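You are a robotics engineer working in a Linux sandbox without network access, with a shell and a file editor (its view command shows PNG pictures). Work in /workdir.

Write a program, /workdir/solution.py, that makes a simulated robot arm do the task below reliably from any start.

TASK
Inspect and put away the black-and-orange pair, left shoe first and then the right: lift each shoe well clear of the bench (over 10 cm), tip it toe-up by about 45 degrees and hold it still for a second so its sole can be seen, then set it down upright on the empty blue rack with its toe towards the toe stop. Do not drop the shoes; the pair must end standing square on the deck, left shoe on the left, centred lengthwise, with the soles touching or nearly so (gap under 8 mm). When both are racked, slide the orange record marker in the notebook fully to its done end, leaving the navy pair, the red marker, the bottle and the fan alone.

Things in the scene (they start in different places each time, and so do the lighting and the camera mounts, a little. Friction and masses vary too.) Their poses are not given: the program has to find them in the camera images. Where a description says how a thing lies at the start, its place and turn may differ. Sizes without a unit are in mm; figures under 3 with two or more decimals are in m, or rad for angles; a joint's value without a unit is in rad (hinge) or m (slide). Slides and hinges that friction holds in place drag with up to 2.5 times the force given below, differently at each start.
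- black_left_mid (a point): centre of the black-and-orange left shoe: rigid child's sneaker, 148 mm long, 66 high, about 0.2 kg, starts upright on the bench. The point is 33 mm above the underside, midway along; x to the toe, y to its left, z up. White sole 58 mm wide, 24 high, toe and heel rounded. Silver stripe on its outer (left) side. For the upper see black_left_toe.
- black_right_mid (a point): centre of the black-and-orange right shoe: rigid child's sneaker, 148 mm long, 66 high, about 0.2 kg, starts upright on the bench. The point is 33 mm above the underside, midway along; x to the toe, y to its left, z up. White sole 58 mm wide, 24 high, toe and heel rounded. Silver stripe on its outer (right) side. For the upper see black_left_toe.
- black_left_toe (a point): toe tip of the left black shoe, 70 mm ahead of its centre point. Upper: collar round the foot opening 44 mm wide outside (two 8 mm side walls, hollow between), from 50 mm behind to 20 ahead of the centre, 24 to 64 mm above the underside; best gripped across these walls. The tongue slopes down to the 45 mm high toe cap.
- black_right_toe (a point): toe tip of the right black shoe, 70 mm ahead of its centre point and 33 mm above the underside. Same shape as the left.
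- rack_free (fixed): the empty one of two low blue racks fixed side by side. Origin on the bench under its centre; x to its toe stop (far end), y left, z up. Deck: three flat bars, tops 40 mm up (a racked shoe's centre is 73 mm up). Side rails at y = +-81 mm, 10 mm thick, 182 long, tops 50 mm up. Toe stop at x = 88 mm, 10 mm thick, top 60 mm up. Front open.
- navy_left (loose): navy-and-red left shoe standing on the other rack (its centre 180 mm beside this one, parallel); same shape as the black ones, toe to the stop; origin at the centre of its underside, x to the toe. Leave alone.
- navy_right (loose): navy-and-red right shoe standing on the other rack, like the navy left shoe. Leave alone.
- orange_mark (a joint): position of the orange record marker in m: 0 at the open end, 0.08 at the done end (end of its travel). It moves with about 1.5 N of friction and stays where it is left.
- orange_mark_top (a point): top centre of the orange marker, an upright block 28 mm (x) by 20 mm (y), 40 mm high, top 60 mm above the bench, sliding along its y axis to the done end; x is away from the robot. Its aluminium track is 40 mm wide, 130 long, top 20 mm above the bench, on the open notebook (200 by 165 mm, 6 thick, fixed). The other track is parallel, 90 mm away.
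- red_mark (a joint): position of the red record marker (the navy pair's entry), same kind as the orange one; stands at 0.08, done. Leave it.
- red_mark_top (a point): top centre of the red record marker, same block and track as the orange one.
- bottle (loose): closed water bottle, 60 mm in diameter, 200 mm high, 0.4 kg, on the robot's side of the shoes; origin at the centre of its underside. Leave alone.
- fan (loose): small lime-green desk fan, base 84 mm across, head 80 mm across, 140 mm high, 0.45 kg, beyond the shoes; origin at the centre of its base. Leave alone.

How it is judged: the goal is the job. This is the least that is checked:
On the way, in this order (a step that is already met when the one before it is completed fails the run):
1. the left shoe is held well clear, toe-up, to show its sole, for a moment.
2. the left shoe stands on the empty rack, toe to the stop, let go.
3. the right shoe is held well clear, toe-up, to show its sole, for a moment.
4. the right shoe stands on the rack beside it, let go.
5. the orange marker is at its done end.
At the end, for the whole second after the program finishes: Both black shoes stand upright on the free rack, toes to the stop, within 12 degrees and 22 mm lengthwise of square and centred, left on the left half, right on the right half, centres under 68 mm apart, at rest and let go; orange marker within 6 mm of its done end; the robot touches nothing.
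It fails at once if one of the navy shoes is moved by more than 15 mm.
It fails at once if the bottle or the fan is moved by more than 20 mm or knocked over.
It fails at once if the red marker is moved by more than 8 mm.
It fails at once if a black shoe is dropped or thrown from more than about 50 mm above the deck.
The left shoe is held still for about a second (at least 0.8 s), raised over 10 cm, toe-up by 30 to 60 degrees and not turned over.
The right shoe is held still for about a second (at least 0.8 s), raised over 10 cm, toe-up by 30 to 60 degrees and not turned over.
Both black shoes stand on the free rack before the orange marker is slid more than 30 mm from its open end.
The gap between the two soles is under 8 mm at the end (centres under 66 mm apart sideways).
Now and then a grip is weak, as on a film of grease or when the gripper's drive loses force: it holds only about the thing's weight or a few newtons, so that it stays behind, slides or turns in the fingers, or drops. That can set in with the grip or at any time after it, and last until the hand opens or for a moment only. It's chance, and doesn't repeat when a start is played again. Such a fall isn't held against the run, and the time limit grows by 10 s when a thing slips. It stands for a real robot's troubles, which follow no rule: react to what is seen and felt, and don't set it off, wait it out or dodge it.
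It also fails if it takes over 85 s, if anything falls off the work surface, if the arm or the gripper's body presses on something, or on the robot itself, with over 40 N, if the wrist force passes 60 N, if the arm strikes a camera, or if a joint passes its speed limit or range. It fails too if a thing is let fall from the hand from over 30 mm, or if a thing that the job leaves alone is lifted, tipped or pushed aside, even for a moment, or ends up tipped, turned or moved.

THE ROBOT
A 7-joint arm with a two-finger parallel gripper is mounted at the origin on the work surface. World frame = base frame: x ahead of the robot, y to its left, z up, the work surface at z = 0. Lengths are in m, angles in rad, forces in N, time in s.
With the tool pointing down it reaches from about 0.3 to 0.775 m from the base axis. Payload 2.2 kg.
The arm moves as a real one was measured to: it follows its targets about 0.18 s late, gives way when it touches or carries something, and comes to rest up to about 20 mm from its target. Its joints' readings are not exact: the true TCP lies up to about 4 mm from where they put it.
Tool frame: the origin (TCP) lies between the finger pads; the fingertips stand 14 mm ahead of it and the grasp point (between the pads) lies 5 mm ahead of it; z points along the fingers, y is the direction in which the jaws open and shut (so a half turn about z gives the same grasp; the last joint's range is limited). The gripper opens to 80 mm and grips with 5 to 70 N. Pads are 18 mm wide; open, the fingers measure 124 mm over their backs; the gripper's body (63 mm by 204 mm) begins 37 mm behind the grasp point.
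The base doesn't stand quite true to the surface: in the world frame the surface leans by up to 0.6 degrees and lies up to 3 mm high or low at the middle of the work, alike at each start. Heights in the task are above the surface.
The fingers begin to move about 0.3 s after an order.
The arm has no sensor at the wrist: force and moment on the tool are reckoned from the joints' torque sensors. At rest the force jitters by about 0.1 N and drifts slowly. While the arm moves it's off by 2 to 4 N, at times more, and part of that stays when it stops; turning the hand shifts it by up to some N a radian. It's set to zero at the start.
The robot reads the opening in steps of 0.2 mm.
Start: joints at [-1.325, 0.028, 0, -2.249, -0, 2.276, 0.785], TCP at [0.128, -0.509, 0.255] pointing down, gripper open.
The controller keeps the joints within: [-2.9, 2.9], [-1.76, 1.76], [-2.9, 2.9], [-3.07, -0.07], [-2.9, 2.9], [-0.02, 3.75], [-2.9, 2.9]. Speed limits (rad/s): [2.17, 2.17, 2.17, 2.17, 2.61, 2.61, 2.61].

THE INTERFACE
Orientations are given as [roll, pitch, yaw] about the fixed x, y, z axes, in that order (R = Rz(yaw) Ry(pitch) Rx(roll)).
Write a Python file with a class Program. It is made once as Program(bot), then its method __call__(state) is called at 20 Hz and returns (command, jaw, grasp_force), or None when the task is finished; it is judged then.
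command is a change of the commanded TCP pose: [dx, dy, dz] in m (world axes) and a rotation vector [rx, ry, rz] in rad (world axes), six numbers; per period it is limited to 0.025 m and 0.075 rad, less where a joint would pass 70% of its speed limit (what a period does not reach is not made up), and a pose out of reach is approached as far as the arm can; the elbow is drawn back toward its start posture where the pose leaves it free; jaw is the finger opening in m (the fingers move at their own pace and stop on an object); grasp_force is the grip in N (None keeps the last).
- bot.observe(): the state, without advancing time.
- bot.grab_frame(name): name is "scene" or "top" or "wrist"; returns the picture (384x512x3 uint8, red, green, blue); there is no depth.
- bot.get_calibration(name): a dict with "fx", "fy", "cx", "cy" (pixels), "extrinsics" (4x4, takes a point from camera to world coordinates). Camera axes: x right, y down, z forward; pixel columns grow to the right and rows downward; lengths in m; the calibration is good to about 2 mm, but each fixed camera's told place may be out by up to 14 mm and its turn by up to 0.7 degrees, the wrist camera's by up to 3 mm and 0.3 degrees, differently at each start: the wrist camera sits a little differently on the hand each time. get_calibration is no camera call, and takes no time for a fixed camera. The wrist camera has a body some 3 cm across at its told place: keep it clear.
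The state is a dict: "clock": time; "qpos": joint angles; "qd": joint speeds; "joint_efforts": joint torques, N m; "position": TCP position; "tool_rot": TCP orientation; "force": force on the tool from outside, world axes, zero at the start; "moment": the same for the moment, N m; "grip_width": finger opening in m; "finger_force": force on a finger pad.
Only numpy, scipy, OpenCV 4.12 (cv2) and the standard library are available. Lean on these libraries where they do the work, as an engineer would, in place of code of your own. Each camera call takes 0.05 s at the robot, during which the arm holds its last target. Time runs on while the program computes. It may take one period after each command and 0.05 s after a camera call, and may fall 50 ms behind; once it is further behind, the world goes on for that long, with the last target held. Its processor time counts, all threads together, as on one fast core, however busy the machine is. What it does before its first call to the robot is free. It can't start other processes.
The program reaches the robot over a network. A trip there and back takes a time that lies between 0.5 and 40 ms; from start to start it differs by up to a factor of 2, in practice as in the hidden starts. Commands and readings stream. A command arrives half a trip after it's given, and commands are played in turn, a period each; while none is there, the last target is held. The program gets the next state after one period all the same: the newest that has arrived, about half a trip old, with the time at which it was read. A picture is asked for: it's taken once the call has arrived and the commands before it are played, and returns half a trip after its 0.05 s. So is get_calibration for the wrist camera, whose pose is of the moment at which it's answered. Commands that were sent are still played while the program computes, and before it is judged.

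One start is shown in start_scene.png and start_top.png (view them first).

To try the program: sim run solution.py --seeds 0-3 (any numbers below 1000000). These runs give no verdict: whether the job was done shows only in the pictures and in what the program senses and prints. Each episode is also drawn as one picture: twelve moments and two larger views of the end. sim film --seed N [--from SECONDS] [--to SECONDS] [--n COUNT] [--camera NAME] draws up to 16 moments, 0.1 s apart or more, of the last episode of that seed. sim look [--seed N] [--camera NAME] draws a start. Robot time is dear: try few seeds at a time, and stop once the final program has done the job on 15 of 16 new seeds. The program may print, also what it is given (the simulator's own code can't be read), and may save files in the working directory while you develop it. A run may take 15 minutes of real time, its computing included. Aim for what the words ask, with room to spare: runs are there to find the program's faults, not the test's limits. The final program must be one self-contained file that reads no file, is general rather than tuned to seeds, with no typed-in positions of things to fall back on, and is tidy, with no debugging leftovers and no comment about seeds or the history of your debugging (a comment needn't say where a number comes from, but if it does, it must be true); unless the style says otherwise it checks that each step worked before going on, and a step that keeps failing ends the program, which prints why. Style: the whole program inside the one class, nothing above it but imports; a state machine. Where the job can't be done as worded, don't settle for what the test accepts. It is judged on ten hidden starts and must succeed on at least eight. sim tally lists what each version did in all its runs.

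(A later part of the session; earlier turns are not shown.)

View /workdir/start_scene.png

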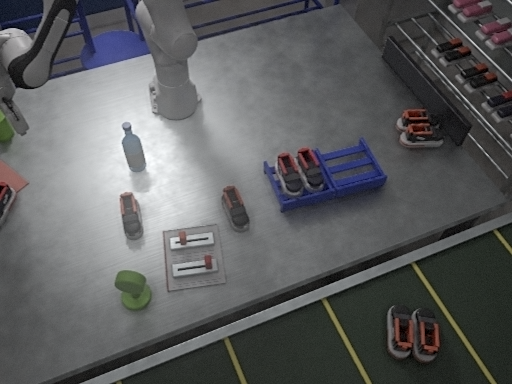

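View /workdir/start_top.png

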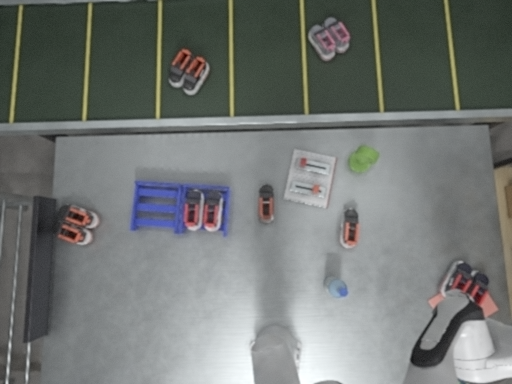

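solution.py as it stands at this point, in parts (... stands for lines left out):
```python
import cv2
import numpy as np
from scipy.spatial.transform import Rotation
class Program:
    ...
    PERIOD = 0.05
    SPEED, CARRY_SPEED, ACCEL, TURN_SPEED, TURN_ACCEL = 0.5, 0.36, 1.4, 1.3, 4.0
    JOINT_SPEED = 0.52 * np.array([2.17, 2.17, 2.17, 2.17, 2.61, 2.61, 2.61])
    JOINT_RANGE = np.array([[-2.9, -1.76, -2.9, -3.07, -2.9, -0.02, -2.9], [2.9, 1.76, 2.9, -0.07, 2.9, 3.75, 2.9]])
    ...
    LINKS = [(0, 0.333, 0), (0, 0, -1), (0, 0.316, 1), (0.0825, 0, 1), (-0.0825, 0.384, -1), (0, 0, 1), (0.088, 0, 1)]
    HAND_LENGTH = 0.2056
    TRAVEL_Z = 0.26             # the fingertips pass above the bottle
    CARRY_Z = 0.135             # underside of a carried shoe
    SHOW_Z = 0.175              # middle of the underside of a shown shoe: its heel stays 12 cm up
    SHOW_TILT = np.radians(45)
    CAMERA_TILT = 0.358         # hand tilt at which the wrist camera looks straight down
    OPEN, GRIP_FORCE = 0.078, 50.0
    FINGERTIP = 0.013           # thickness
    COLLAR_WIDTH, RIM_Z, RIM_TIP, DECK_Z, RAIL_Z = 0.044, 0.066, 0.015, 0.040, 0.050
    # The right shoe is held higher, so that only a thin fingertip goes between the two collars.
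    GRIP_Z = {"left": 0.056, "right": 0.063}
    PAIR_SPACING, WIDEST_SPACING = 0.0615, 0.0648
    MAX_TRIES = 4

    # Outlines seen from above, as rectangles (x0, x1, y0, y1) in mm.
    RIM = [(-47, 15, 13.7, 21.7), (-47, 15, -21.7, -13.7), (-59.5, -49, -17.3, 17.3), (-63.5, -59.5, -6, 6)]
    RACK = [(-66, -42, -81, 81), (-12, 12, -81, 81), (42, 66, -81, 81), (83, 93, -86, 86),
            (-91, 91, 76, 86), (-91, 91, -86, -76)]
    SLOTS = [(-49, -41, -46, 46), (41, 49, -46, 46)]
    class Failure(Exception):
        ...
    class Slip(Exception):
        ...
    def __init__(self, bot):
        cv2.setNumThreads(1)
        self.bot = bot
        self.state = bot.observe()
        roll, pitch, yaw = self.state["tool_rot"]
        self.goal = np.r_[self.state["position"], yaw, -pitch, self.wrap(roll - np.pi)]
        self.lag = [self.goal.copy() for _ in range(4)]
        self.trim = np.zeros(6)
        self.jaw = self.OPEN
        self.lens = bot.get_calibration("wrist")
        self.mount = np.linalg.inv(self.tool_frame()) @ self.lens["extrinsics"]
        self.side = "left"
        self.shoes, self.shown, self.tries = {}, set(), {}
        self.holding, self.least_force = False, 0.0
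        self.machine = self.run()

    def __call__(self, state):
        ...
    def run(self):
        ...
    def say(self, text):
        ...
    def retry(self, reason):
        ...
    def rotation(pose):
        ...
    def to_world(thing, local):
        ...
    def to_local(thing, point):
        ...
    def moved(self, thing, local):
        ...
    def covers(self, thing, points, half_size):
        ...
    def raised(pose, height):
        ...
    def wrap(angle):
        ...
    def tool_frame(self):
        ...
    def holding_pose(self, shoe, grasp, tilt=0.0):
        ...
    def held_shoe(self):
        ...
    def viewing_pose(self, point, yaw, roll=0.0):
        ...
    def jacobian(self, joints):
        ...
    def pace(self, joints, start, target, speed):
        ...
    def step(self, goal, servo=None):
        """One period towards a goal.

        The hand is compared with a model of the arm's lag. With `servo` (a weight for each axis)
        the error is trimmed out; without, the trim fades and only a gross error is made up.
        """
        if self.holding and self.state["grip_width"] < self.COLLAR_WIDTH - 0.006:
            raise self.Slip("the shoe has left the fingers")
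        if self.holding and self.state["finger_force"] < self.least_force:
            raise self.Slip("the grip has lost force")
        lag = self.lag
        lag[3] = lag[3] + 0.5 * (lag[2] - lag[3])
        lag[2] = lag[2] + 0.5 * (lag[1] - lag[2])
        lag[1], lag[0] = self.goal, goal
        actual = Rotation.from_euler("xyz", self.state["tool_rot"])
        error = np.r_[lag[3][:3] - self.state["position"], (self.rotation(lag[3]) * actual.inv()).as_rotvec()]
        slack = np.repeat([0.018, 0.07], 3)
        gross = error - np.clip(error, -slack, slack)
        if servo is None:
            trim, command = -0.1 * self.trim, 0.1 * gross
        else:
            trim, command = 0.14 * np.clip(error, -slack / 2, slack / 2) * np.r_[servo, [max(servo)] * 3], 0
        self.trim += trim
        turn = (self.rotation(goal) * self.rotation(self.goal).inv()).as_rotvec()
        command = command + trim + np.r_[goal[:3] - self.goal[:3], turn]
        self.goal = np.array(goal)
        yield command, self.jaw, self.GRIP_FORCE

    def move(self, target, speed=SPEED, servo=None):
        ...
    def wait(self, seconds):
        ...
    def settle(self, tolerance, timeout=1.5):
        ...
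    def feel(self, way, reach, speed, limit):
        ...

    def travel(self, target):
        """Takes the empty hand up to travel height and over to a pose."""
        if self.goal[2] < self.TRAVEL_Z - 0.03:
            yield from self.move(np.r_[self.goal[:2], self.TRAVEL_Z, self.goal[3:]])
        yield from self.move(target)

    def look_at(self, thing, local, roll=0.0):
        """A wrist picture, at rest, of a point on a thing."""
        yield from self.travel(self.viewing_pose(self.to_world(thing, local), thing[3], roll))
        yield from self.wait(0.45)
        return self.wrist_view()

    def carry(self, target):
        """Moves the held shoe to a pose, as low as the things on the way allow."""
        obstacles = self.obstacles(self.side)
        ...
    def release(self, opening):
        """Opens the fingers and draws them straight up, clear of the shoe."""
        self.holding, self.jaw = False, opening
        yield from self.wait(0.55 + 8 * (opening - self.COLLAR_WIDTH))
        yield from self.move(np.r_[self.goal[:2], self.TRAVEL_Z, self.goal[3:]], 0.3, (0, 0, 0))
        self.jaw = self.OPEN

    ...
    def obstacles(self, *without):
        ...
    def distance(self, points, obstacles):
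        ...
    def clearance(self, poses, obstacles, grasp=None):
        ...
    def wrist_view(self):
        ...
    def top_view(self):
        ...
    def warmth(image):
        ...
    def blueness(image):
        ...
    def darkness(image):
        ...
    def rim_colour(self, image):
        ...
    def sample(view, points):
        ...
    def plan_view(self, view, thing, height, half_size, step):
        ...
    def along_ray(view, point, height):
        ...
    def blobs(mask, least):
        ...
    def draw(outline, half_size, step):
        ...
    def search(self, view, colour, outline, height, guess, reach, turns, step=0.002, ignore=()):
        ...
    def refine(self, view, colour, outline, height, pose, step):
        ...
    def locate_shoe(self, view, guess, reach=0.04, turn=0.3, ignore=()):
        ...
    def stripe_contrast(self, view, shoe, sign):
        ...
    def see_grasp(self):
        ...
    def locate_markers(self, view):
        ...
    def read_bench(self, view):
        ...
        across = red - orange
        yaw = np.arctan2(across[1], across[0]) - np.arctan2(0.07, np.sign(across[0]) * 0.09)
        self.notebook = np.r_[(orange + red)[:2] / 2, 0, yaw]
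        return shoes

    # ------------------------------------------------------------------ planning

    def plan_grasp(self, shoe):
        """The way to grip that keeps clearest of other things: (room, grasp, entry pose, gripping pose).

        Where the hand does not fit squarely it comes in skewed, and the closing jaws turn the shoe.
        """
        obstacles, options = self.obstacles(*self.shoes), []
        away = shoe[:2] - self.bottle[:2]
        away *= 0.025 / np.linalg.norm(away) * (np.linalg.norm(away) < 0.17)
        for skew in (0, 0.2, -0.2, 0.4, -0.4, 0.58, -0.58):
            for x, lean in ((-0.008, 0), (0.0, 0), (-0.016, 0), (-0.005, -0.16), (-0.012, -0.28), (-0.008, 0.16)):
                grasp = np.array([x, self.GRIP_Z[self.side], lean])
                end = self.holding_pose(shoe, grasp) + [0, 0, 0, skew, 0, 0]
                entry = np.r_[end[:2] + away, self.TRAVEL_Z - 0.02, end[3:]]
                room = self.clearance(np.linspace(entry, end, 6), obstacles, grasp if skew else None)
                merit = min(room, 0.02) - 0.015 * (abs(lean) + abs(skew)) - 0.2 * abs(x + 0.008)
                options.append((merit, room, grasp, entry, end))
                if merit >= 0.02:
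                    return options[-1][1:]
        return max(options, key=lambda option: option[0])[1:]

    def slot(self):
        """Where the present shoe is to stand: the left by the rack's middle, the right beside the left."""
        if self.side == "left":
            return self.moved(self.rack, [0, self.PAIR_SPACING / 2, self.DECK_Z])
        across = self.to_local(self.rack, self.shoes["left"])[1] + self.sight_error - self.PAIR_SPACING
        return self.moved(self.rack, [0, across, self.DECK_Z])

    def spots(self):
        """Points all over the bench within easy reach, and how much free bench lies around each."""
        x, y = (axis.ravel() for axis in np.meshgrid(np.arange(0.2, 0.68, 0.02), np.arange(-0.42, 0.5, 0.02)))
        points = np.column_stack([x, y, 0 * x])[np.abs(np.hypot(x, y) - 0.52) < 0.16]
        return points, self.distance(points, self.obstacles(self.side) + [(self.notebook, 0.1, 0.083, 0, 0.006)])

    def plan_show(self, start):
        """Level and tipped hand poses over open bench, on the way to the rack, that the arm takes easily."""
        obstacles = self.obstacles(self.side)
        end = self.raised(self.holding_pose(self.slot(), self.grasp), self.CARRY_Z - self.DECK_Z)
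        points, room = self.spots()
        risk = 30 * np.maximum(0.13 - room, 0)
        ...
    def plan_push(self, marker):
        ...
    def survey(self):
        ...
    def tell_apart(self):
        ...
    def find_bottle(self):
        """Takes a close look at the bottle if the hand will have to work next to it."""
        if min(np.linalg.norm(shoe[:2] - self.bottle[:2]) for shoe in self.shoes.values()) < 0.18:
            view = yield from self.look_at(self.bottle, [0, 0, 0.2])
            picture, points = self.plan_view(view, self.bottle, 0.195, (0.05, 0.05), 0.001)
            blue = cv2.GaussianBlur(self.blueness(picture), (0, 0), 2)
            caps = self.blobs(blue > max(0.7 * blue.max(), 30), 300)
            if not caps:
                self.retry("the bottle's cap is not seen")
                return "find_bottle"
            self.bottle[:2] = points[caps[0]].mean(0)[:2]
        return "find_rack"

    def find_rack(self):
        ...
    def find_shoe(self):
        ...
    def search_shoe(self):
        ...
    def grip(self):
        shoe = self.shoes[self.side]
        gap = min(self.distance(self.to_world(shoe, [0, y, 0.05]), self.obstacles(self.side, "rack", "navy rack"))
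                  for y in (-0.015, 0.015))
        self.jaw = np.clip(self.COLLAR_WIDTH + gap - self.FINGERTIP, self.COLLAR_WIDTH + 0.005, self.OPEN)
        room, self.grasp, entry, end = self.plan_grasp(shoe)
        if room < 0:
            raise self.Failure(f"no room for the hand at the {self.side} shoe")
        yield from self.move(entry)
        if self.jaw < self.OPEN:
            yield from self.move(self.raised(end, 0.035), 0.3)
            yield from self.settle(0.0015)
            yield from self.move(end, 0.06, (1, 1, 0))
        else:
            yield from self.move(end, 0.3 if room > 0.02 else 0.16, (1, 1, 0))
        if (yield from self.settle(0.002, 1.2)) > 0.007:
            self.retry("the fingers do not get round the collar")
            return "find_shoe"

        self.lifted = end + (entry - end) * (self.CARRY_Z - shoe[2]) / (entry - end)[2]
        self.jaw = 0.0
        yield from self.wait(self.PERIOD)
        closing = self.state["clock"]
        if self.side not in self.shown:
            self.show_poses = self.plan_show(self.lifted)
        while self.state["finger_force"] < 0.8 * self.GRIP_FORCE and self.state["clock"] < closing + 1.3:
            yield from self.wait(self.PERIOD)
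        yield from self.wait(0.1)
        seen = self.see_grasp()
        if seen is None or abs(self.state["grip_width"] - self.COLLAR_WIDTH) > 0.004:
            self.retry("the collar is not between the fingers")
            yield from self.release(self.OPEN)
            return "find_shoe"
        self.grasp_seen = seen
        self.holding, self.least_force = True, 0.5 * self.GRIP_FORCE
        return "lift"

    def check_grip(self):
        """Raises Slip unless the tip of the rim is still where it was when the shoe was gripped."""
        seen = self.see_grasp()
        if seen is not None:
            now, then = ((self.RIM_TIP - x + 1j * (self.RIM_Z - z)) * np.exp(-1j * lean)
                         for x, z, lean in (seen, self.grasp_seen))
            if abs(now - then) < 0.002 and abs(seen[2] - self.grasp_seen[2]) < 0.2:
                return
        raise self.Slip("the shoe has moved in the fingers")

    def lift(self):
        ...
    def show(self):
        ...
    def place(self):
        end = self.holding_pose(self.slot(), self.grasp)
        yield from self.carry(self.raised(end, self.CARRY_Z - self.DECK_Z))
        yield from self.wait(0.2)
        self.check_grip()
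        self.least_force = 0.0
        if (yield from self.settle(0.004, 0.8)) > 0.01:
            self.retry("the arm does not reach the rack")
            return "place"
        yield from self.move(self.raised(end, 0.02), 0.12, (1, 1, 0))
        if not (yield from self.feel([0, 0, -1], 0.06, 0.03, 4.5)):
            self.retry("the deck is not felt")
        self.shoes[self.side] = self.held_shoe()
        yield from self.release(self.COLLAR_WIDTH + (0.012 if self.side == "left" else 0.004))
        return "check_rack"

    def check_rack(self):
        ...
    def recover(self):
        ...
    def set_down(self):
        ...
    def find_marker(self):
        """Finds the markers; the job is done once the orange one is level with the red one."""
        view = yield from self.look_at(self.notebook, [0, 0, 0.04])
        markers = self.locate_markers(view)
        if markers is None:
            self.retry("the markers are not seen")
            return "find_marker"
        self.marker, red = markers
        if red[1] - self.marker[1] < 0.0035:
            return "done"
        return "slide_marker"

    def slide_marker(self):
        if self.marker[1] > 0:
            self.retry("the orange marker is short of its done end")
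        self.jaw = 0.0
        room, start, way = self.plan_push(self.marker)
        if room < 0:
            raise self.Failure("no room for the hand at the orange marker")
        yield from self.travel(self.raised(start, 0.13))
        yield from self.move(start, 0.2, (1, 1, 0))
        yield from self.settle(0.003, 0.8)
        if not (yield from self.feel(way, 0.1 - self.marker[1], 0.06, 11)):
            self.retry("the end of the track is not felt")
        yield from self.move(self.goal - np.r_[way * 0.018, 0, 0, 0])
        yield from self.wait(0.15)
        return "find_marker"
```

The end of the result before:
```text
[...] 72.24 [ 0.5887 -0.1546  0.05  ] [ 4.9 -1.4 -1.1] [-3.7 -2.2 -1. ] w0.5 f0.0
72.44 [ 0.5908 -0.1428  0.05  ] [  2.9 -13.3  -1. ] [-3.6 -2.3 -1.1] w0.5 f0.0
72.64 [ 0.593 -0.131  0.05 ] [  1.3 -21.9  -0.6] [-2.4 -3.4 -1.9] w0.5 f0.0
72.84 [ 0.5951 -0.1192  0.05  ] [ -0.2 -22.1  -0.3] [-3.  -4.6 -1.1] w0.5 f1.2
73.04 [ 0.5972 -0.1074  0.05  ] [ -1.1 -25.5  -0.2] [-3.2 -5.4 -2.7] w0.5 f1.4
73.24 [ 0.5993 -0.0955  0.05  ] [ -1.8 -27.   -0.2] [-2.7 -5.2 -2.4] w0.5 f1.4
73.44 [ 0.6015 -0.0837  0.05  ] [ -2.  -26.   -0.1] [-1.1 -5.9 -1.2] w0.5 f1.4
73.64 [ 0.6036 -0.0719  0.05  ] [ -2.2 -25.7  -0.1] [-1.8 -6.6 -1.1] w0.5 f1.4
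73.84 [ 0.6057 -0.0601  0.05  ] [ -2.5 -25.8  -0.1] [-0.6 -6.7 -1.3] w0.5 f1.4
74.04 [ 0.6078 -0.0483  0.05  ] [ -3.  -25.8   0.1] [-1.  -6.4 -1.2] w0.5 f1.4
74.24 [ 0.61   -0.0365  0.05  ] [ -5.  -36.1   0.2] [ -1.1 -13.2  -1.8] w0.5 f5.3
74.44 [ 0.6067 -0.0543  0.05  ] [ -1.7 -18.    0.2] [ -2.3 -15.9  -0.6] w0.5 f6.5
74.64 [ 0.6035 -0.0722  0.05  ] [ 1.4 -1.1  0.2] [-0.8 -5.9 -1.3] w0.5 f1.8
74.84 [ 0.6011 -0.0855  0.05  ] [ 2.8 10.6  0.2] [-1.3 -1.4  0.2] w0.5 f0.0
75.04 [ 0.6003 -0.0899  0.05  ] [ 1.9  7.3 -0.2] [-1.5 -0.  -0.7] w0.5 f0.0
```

```bash
cd /workdir; python3 - <<'E'
exec(open('ed.py').read())
rep("0.14 * np.clip(error","0.115 * np.clip(error")
between("    def plan_grasp","    def slot",'''    def plan_grasp(self, shoe):
        """The way to grip that keeps clearest of other things: (room, grasp, entry pose, gripping pose).

        Where the hand does not fit squarely it comes in skewed, to shift the shoe first.
        """
        obstacles, options = self.obstacles(*self.shoes), []
        away = shoe[:2] - self.bottle[:2]
        away *= 0.025 / np.linalg.norm(away) * (np.linalg.norm(away) < 0.17)
        for skew in (0, 0.25, -0.25, 0.42, -0.42, 0.58, -0.58):
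            for x, lean in ((-0.008, 0), (0.0, 0), (-0.016, 0), (-0.005, -0.16), (-0.012, -0.28), (-0.008, 0.16)):
                grasp = np.array([x, self.GRIP_Z[self.side], lean])
                end = self.holding_pose(shoe, grasp) + [0, 0, 0, skew, 0, 0]
                entry = np.r_[end[:2] + away, self.TRAVEL_Z - 0.02, end[3:]]
                room = self.clearance(np.linspace(entry, end, 6), obstacles)
                merit = min(room, 0.02) - 0.015 * (abs(lean) + abs(skew)) - 0.2 * abs(x + 0.008)
                options.append((merit, room, grasp, entry, end))
            best = max(options, key=lambda option: option[0])[1:]
            if skew == 0 and best[0] > 0.009:
                break
        return best

    def plan_shift(self, shoe):
        """The short level move of a shoe in a skewed grip that leaves most room for a square one."""
        obstacles, options = self.obstacles(self.side), []
        square = self.holding_pose(shoe, self.grasp)
        for length in (0.03, 0.045, 0.06):
            for angle in np.arange(0, 2 * np.pi, np.pi / 6):
                shift = length * np.array([np.cos(angle), np.sin(angle), 0, 0, 0, 0])
                after = self.clearance([square + shift, self.goal + shift], obstacles, self.grasp)
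                on_the_way = self.clearance(self.goal + shift / 2, obstacles) + 0.012
                options.append((min(after, on_the_way, 0.028) - 0.05 * length, shift))
        return max(options, key=lambda option: option[0])[1]

''')
rep('''        yield from self.move(entry)
        if self.jaw < self.OPEN:''','''        if self.clearance(np.linspace(self.goal, end, 8), self.obstacles(*self.shoes)) < 0.03:
            yield from self.move(entry)
        if self.jaw < self.OPEN:''')
rep("self.settle(0.002, 1.2)) > 0.007","self.settle(0.0025, 0.8)) > 0.008")
rep('''        if self.side not in self.shown:
            self.show_poses''','''        skewed = abs(end[3] - shoe[3]) > 0.1
        if not skewed and self.side not in self.shown:
            self.show_poses''')
rep('''        seen = self.see_grasp()
        if seen is None or abs(self.state["grip_width"] - self.COLLAR_WIDTH) > 0.004:
            self.retry("the collar is not between the fingers")
''','''        if skewed:
            return "shift_shoe"
        seen = self.see_grasp()
        if seen is None or not -0.003 < self.state["grip_width"] - self.COLLAR_WIDTH < 0.001:
            self.retry("the collar is not square between the fingers")
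''')
rep('''    def check_grip(self):''','''    def shift_shoe(self):
        """Moves a shoe just off the bench, away from whatever is in the hand's way."""
        self.retry(f"the {self.side} shoe stands too close to something")
        shift = self.plan_shift(self.shoes[self.side])
        end = self.goal + shift
        yield from self.move(self.raised(end, 0.008), 0.1)
        yield from self.move(end, servo=(0, 0, 0))
        yield from self.wait(0.1)
        self.shoes[self.side] = self.shoes[self.side] + shift[:4]
        yield from self.release(self.OPEN)
        return "find_shoe"

    def check_grip(self):''')
rep('''        yield from self.move(np.r_[self.goal[:2], self.TRAVEL_Z, self.goal[3:]], 0.3, (0, 0, 0))
''','''        yield from self.move(np.r_[self.goal[:2], self.TRAVEL_Z, self.goal[3:]], 0.4, (0, 0, 0))
''')
rep("0.55 + 8 * (opening - self.COLLAR_WIDTH)","0.45 + 5 * (opening - self.COLLAR_WIDTH)")
rep('''    def look_at(self, thing, local, roll=0.0):
        """A wrist picture, at rest, of a point on a thing."""
        yield from self.travel(self.viewing_pose(self.to_world(thing, local), thing[3], roll))
''','''    def look_at(self, thing, local, roll=0.0, keep_yaw=False):
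        """A wrist picture, at rest, of a point on a thing."""
        yaw = self.goal[3] if keep_yaw else thing[3]
        yield from self.travel(self.viewing_pose(self.to_world(thing, local), yaw, roll))
''')
rep("self.look_at(self.bottle, [0, 0, 0.2])","self.look_at(self.bottle, [0, 0, 0.2], keep_yaw=True)")
rep("self.look_at(self.notebook, [0, 0, 0.04])","self.look_at(self.notebook, [0, 0, 0.04], keep_yaw=True)")
rep('''        if not (yield from self.feel([0, 0, -1], 0.06, 0.03, 4.5)):
            self.retry("the deck is not felt")
''','''        touched = yield from self.feel([0, 0, -1], 0.06, 0.03, 4.5)
        if not touched or self.state["position"][2] > end[2] + 0.008:
            self.retry(f"the {self.side} shoe does not come down on the deck")
            self.sight_error -= 0.0015
            yield from self.move(self.raised(end, 0.045), 0.2)
            return "place"
''')
rep('''        self.holding, self.least_force = False, 0.0
''','''        self.holding, self.least_force = False, 0.0
        self.sight_error = 0.0
''')
rep("self.settle(0.003, 0.8)\n","self.settle(0.005, 0.6)\n")
rep("PAIR_SPACING, WIDEST_SPACING = 0.0615,","PAIR_SPACING, WIDEST_SPACING = 0.0617,")
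save()
E
cat solution.py wrap.txt > dev.py; sim run dev.py --seeds 39,19,28,2 2>&1 | grep -v "grasp \[.*w 0.0438 f 50"
```

```text
seed 39: ran (23.93 s, 0.12 s of it while the program computed)
  peaks (forces smoothed over 0.04 s; joint_speed as a share of its limit): {'wrist_N': 1.95, 'joint_speed': 0.49}
  printed:
    TAG 17093_245
      0.0 s  survey
      0.0 s  tell_apart
      2.3 s     shoe [ 0.5031 -0.397   0.0011 -0.9396]
      2.3 s     stripe 1 1.89
      2.3 s  find_bottle
      4.0 s  find_rack
      6.1 s  find_shoe
      8.5 s     shoe [ 0.501  -0.3921 -0.0018 -0.9281]
      8.5 s  grip
      8.5 s     plan room 0.053 [-0.008  0.056  0.   ] skew 0.00 jaw 0.078 rack [ 0.5168  0.2535  0.0003 -0.0594]
     10.4 s  the fingers do not get round the collar
     10.4 s  find_shoe
     12.5 s     shoe [ 0.5006 -0.3924 -0.0019 -0.928 ]
     12.5 s  grip
     12.5 s     plan room 0.053 [-0.008  0.056  0.   ] skew 0.00 jaw 0.078 rack [ 0.5168  0.2535  0.0003 -0.0594]
     14.5 s  the fingers do not get round the collar
     14.5 s  find_shoe
     16.6 s     shoe [ 0.5006 -0.3925 -0.0019 -0.9276]
     16.6 s  grip
     16.6 s     plan room 0.053 [-0.008  0.056  0.   ] skew 0.00 jaw 0.078 rack [ 0.5168  0.2535  0.0003 -0.0594]
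     18.6 s  the fingers do not get round the collar
     18.6 s  find_shoe
     20.7 s     shoe [ 0.5006 -0.3926 -0.0019 -0.9277]
     20.7 s  grip
     20.7 s     plan room 0.053 [-0.008  0.056  0.   ] skew 0.00 jaw 0.078 rack [ 0.5168  0.2535  0.0003 -0.0594]
     22.6 s  the fingers do not get round the collar
     22.6 s  giving up: the fingers do not get round the collar, 4 times
seed 19: ran (74.8 s, 0.37 s of it while the program computed)
  peaks (forces smoothed over 0.04 s; joint_speed as a share of its limit): {'wrist_N': 12.92, 'joint_speed': 0.57}
  printed:
    TAG 17093_484
      0.0 s  survey
      0.0 s  tell_apart
      2.4 s     shoe [ 0.4058 -0.1697 -0.0031 -0.5664]
      2.4 s     stripe 1 0.93
      4.9 s     shoe [ 0.3979 -0.1696 -0.0035 -0.567 ]
      4.9 s     stripe -1 2.24
      4.9 s  find_bottle
      6.2 s  find_rack
      8.4 s  find_shoe
     12.6 s     shoe [ 0.5689 -0.3041 -0.0062  0.6559]
     12.6 s  grip
     12.6 s     plan room 0.044 [-0.008  0.056  0.   ] skew 0.00 jaw 0.078 rack [ 0.5306  0.2942  0.0011 -0.1179]
     14.6 s  the fingers do not get round the collar
     14.6 s  find_shoe
     16.7 s     shoe [ 0.5699 -0.3041 -0.0062  0.6534]
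     16.7 s  grip
     16.7 s     plan room 0.044 [-0.008  0.056  0.   ] skew 0.00 jaw 0.078 rack [ 0.5306  0.2942  0.0011 -0.1179]
     19.6 s  lift
     20.5 s  show
     25.0 s  place
     31.5 s     release at [0.     0.0307 0.0342] err [-0.0102 -0.1121 -0.0318]
     32.8 s  check_rack
     34.0 s     shoe [ 0.5418  0.3259  0.0389 -0.1043] in rack [0.0074 0.0328 0.0379] 0.014
     34.0 s  find_shoe
     36.0 s     shoe [ 0.4032 -0.1698 -0.0032 -0.5578]
     36.0 s  grip
     36.0 s     plan room 0.020 [-0.008  0.063  0.   ] skew 0.58 jaw 0.078 rack [ 0.5306  0.2942  0.0011 -0.1179]
     39.4 s  shift_shoe
     39.4 s  the right shoe stands too close to something
     40.5 s     release at [-0.0581 -0.4304 -0.0047] err [-4.63   -0.0384 -0.4764]
     41.9 s  find_shoe
     43.3 s     shoe [ 0.4134 -0.1288 -0.0032 -0.3747]
     43.3 s  grip
     43.3 s     plan room 0.020 [-0.008  0.063  0.   ] skew 0.00 jaw 0.078 rack [ 0.5306  0.2942  0.0011 -0.1179]
     47.1 s     grasp [-0.0066  0.0656 -0.0733] w 0.0436 f 50
     47.1 s  lift
     48.1 s     grasp [-0.0066  0.0658 -0.0807] w 0.0436 f 50
     48.1 s  show
     50.2 s     grasp [-0.0064  0.0656 -0.0636] w 0.0436 f 50
     51.8 s     grasp [-0.0065  0.066  -0.0921] w 0.0436 f 50
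     53.0 s     grasp [-0.0065  0.0661 -0.0901] w 0.0436 f 50
     54.0 s     grasp [-0.0064  0.0656 -0.0631] w 0.0436 f 50
     54.0 s  place
     57.1 s     grasp [-0.0066  0.0654 -0.0528] w 0.0436 f 50
     60.4 s     release at [ 0.0001 -0.0306  0.0385] err [0.1174 0.3471 0.0113]
     61.5 s  check_rack
     62.8 s     shoe [ 0.542   0.3262  0.0383 -0.1067] in rack [0.0076 0.0332 0.0372] 0.011
     62.8 s     shoe [ 0.528   0.2656  0.0379 -0.1258] in rack [ 0.0008 -0.0286  0.0369] -0.008
     62.8 s  find_marker
     64.6 s     markers [ 0.0469 -0.0297 -0.0469  0.04  ]
     64.6 s  slide_marker
     64.6 s     push (0.035, array([ 0.6708, -0.1527,  0.05  ,  1.696 ,  0.    ,  0.    ]))
     71.3 s  find_marker
     73.5 s     markers [ 0.0465  0.0396 -0.0465  0.04  ]
     73.5 s  job done
seed 28: ran (76.32 s, 0.4 s of it while the program computed)
  peaks (forces smoothed over 0.04 s; joint_speed as a share of its limit): {'wrist_N': 9.42, 'joint_speed': 0.68}
  printed:
    TAG 17093_977
      0.0 s  survey
      0.0 s  tell_apart
      2.6 s     shoe [ 0.487  -0.2984 -0.0036  0.1259]
      2.6 s     stripe 1 0.94
      6.0 s     shoe [ 0.4776 -0.3042 -0.0037  0.1063]
      6.0 s     stripe -1 2.23
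      6.0 s  find_bottle
      8.0 s  find_rack
     10.7 s  find_shoe
     13.7 s     shoe [ 0.4795  0.0453 -0.0026 -0.6266]
     13.7 s  grip
     13.7 s     plan room 0.012 [0.    0.056 0.   ] skew 0.00 jaw 0.078 rack [ 0.5351  0.3937  0.0027 -0.1187]
     17.6 s  lift
     18.2 s  the shoe has left the fingers
     18.2 s  recover
     18.2 s  the left shoe has slipped
     18.2 s  search_shoe
     20.3 s     shoe [ 0.4891  0.0388 -0.0025 -0.6245]
     20.3 s  find_shoe
     21.9 s     shoe [ 0.49    0.0358 -0.0022 -0.6259]
     21.9 s  grip
     21.9 s     plan room 0.020 [0.    0.056 0.   ] skew 0.00 jaw 0.078 rack [ 0.5351  0.3937  0.0027 -0.1187]
     25.2 s  lift
     26.2 s  show
     32.5 s  place
     38.4 s     release at [0.0005 0.0313 0.0361] err [0.5732 0.4194 0.0925]
     39.7 s  check_rack
     41.0 s     shoe [ 0.5354  0.427   0.0385 -0.1059] in rack [-0.0036  0.0331  0.0358] 0.013
     41.0 s  find_shoe
     43.9 s     shoe [ 0.4837 -0.3042 -0.0037  0.1263]
     43.9 s  grip
     43.9 s     plan room 0.020 [-0.008  0.063  0.   ] skew 0.00 jaw 0.078 rack [ 0.5351  0.3937  0.0027 -0.1187]
     48.8 s  lift
     49.7 s  show
     57.0 s  place
     62.1 s     release at [ 0.0002 -0.0298  0.033 ] err [ 0.3119  0.5805 -0.1085]
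     63.4 s  check_rack
     64.6 s     shoe [ 0.5358  0.4271  0.038  -0.1076] in rack [-0.0032  0.0333  0.0354] 0.011
     64.6 s     shoe [ 0.5359  0.3649  0.0379 -0.1383] in rack [ 0.0042 -0.0285  0.0353] -0.020
     64.6 s  find_marker
     66.9 s     markers [-0.0467 -0.0338  0.0467  0.04  ]
     66.9 s  slide_marker
     66.9 s     push (0.034, array([ 0.5179, -0.2031,  0.05  ,  1.1955, -0.25  ,  0.    ]))
     72.7 s  find_marker
     75.0 s     markers [-0.0462  0.0402  0.0462  0.04  ]
     75.0 s  job done
seed 2: ran (81.85 s, 0.37 s of it while the program computed)
  peaks (forces smoothed over 0.04 s; joint_speed as a share of its limit): {'wrist_N': 19.65, 'joint_speed': 0.57}
  printed:
    TAG 17093_816
      0.0 s  survey
      0.0 s  tell_apart
      2.5 s     shoe [ 0.5296 -0.1716 -0.0018 -0.1889]
      2.5 s     stripe 1 2.42
      2.5 s  find_bottle
      4.2 s  find_rack
      7.2 s  find_shoe
      9.7 s     shoe [ 0.5273 -0.1734 -0.0029 -0.184 ]
      9.7 s  grip
      9.7 s     plan room 0.021 [-0.012  0.056 -0.28 ] skew 0.00 jaw 0.078 rack [ 0.5225  0.4581  0.0004 -0.1131]
     13.4 s     grasp [-0.0097  0.0556 -0.2923] w 0.0440 f 49
     13.4 s  lift
     14.4 s  show
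     18.9 s     grasp None w 0.0438 f 50
     18.9 s  the shoe has moved in the fingers
     18.9 s  recover
     18.9 s  the left shoe has slipped
     18.9 s     grasp None w 0.0438 f 50
     19.0 s  set_down
     22.2 s     release at [ 0.1772 -0.2843  0.0278] err [ 6.4657 -4.4062  0.6617]
     23.6 s  find_shoe
     25.0 s     shoe [ 0.6669  0.1788  0.0005 -0.6841]
     25.0 s  grip
     25.0 s     plan room 0.040 [-0.008  0.056  0.   ] skew 0.00 jaw 0.078 rack [ 0.5225  0.4581  0.0004 -0.1131]
     27.8 s  lift
     28.7 s  show
     33.6 s  place
     38.6 s     release at [-0.0003  0.0305  0.0389] err [-0.3719 -0.3168  0.0132]
     39.9 s  check_rack
     41.2 s     shoe [ 0.523   0.4892  0.0385 -0.1138] in rack [-0.003   0.0309  0.0381] -0.001
     41.2 s  find_shoe
     44.2 s     shoe [ 0.4609  0.0651 -0.0026  0.7035]
     44.2 s  grip
     44.2 s     plan room 0.020 [-0.008  0.063  0.   ] skew 0.00 jaw 0.078 rack [ 0.5225  0.4581  0.0004 -0.1131]
     47.4 s     grasp [-0.006   0.064  -0.0633] w 0.0436 f 50
     47.4 s  lift
     48.4 s     grasp [-0.0059  0.0641 -0.0565] w 0.0436 f 50
     48.4 s  show
     49.6 s  the grip has lost force
     49.6 s  recover
     49.6 s  the right shoe has slipped
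     49.6 s     grasp [-0.0056  0.065  -0.0333] w 0.0436 f 50
     49.7 s  set_down
     52.2 s     release at [-0.0931 -0.4108 -0.0021] err [3.665  0.4464 0.1665]
     53.6 s  find_shoe
     54.4 s     shoe [ 0.3851  0.0537 -0.0016  1.7541]
     54.4 s  grip
     54.4 s     plan room 0.067 [-0.008  0.063  0.   ] skew 0.00 jaw 0.078 rack [ 0.5225  0.4581  0.0004 -0.1131]
     57.1 s     grasp [-0.0124  0.0673 -0.0545] w 0.0436 f 50
     57.1 s  lift
     58.1 s     grasp [-0.0124  0.0674 -0.0579] w 0.0436 f 50
     58.1 s  show
     58.5 s     grasp [-0.0125  0.0676 -0.0657] w 0.0436 f 50
     60.1 s     grasp [-0.0127  0.067  -0.035 ] w 0.0436 f 50
     61.2 s     grasp [-0.0127  0.0669 -0.0294] w 0.0436 f 50
     62.3 s     grasp [-0.0125  0.0676 -0.0626] w 0.0436 f 50
     62.3 s  place
     66.1 s     grasp [-0.0126  0.0668 -0.0385] w 0.0436 f 50
     69.2 s     release at [ 0.0002 -0.0305  0.0411] err [ 0.2994  0.6482 -0.3985]
     70.4 s  check_rack
     71.6 s     shoe [ 0.5233  0.4894  0.0388 -0.1161] in rack [-0.0027  0.0312  0.0384] -0.003
     71.6 s     shoe [ 0.5263  0.4271  0.0376 -0.1175] in rack [ 0.0073 -0.0304  0.0373] -0.004
     71.6 s  find_marker
     73.7 s     markers [-0.0467 -0.0344  0.0467  0.04  ]
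     73.7 s  slide_marker
     73.7 s     push (np.float64(0.002658614330180154), array([ 0.5906, -0.0786,  0.05  , -0.0466,  0.    ,  0.    ]))
     78.4 s  find_marker
     80.5 s     markers [-0.0468  0.0398  0.0468  0.04  ]
     80.5 s  job done
seed 2 drawn, picture: /workdir/pics/film_8_2.png
seed 19 drawn, picture: /workdir/pics/film_8_19.png
seed 28 drawn, picture: /workdir/pics/film_8_28.png
seed 39 drawn, picture: /workdir/pics/film_8_39.png
4 run
```

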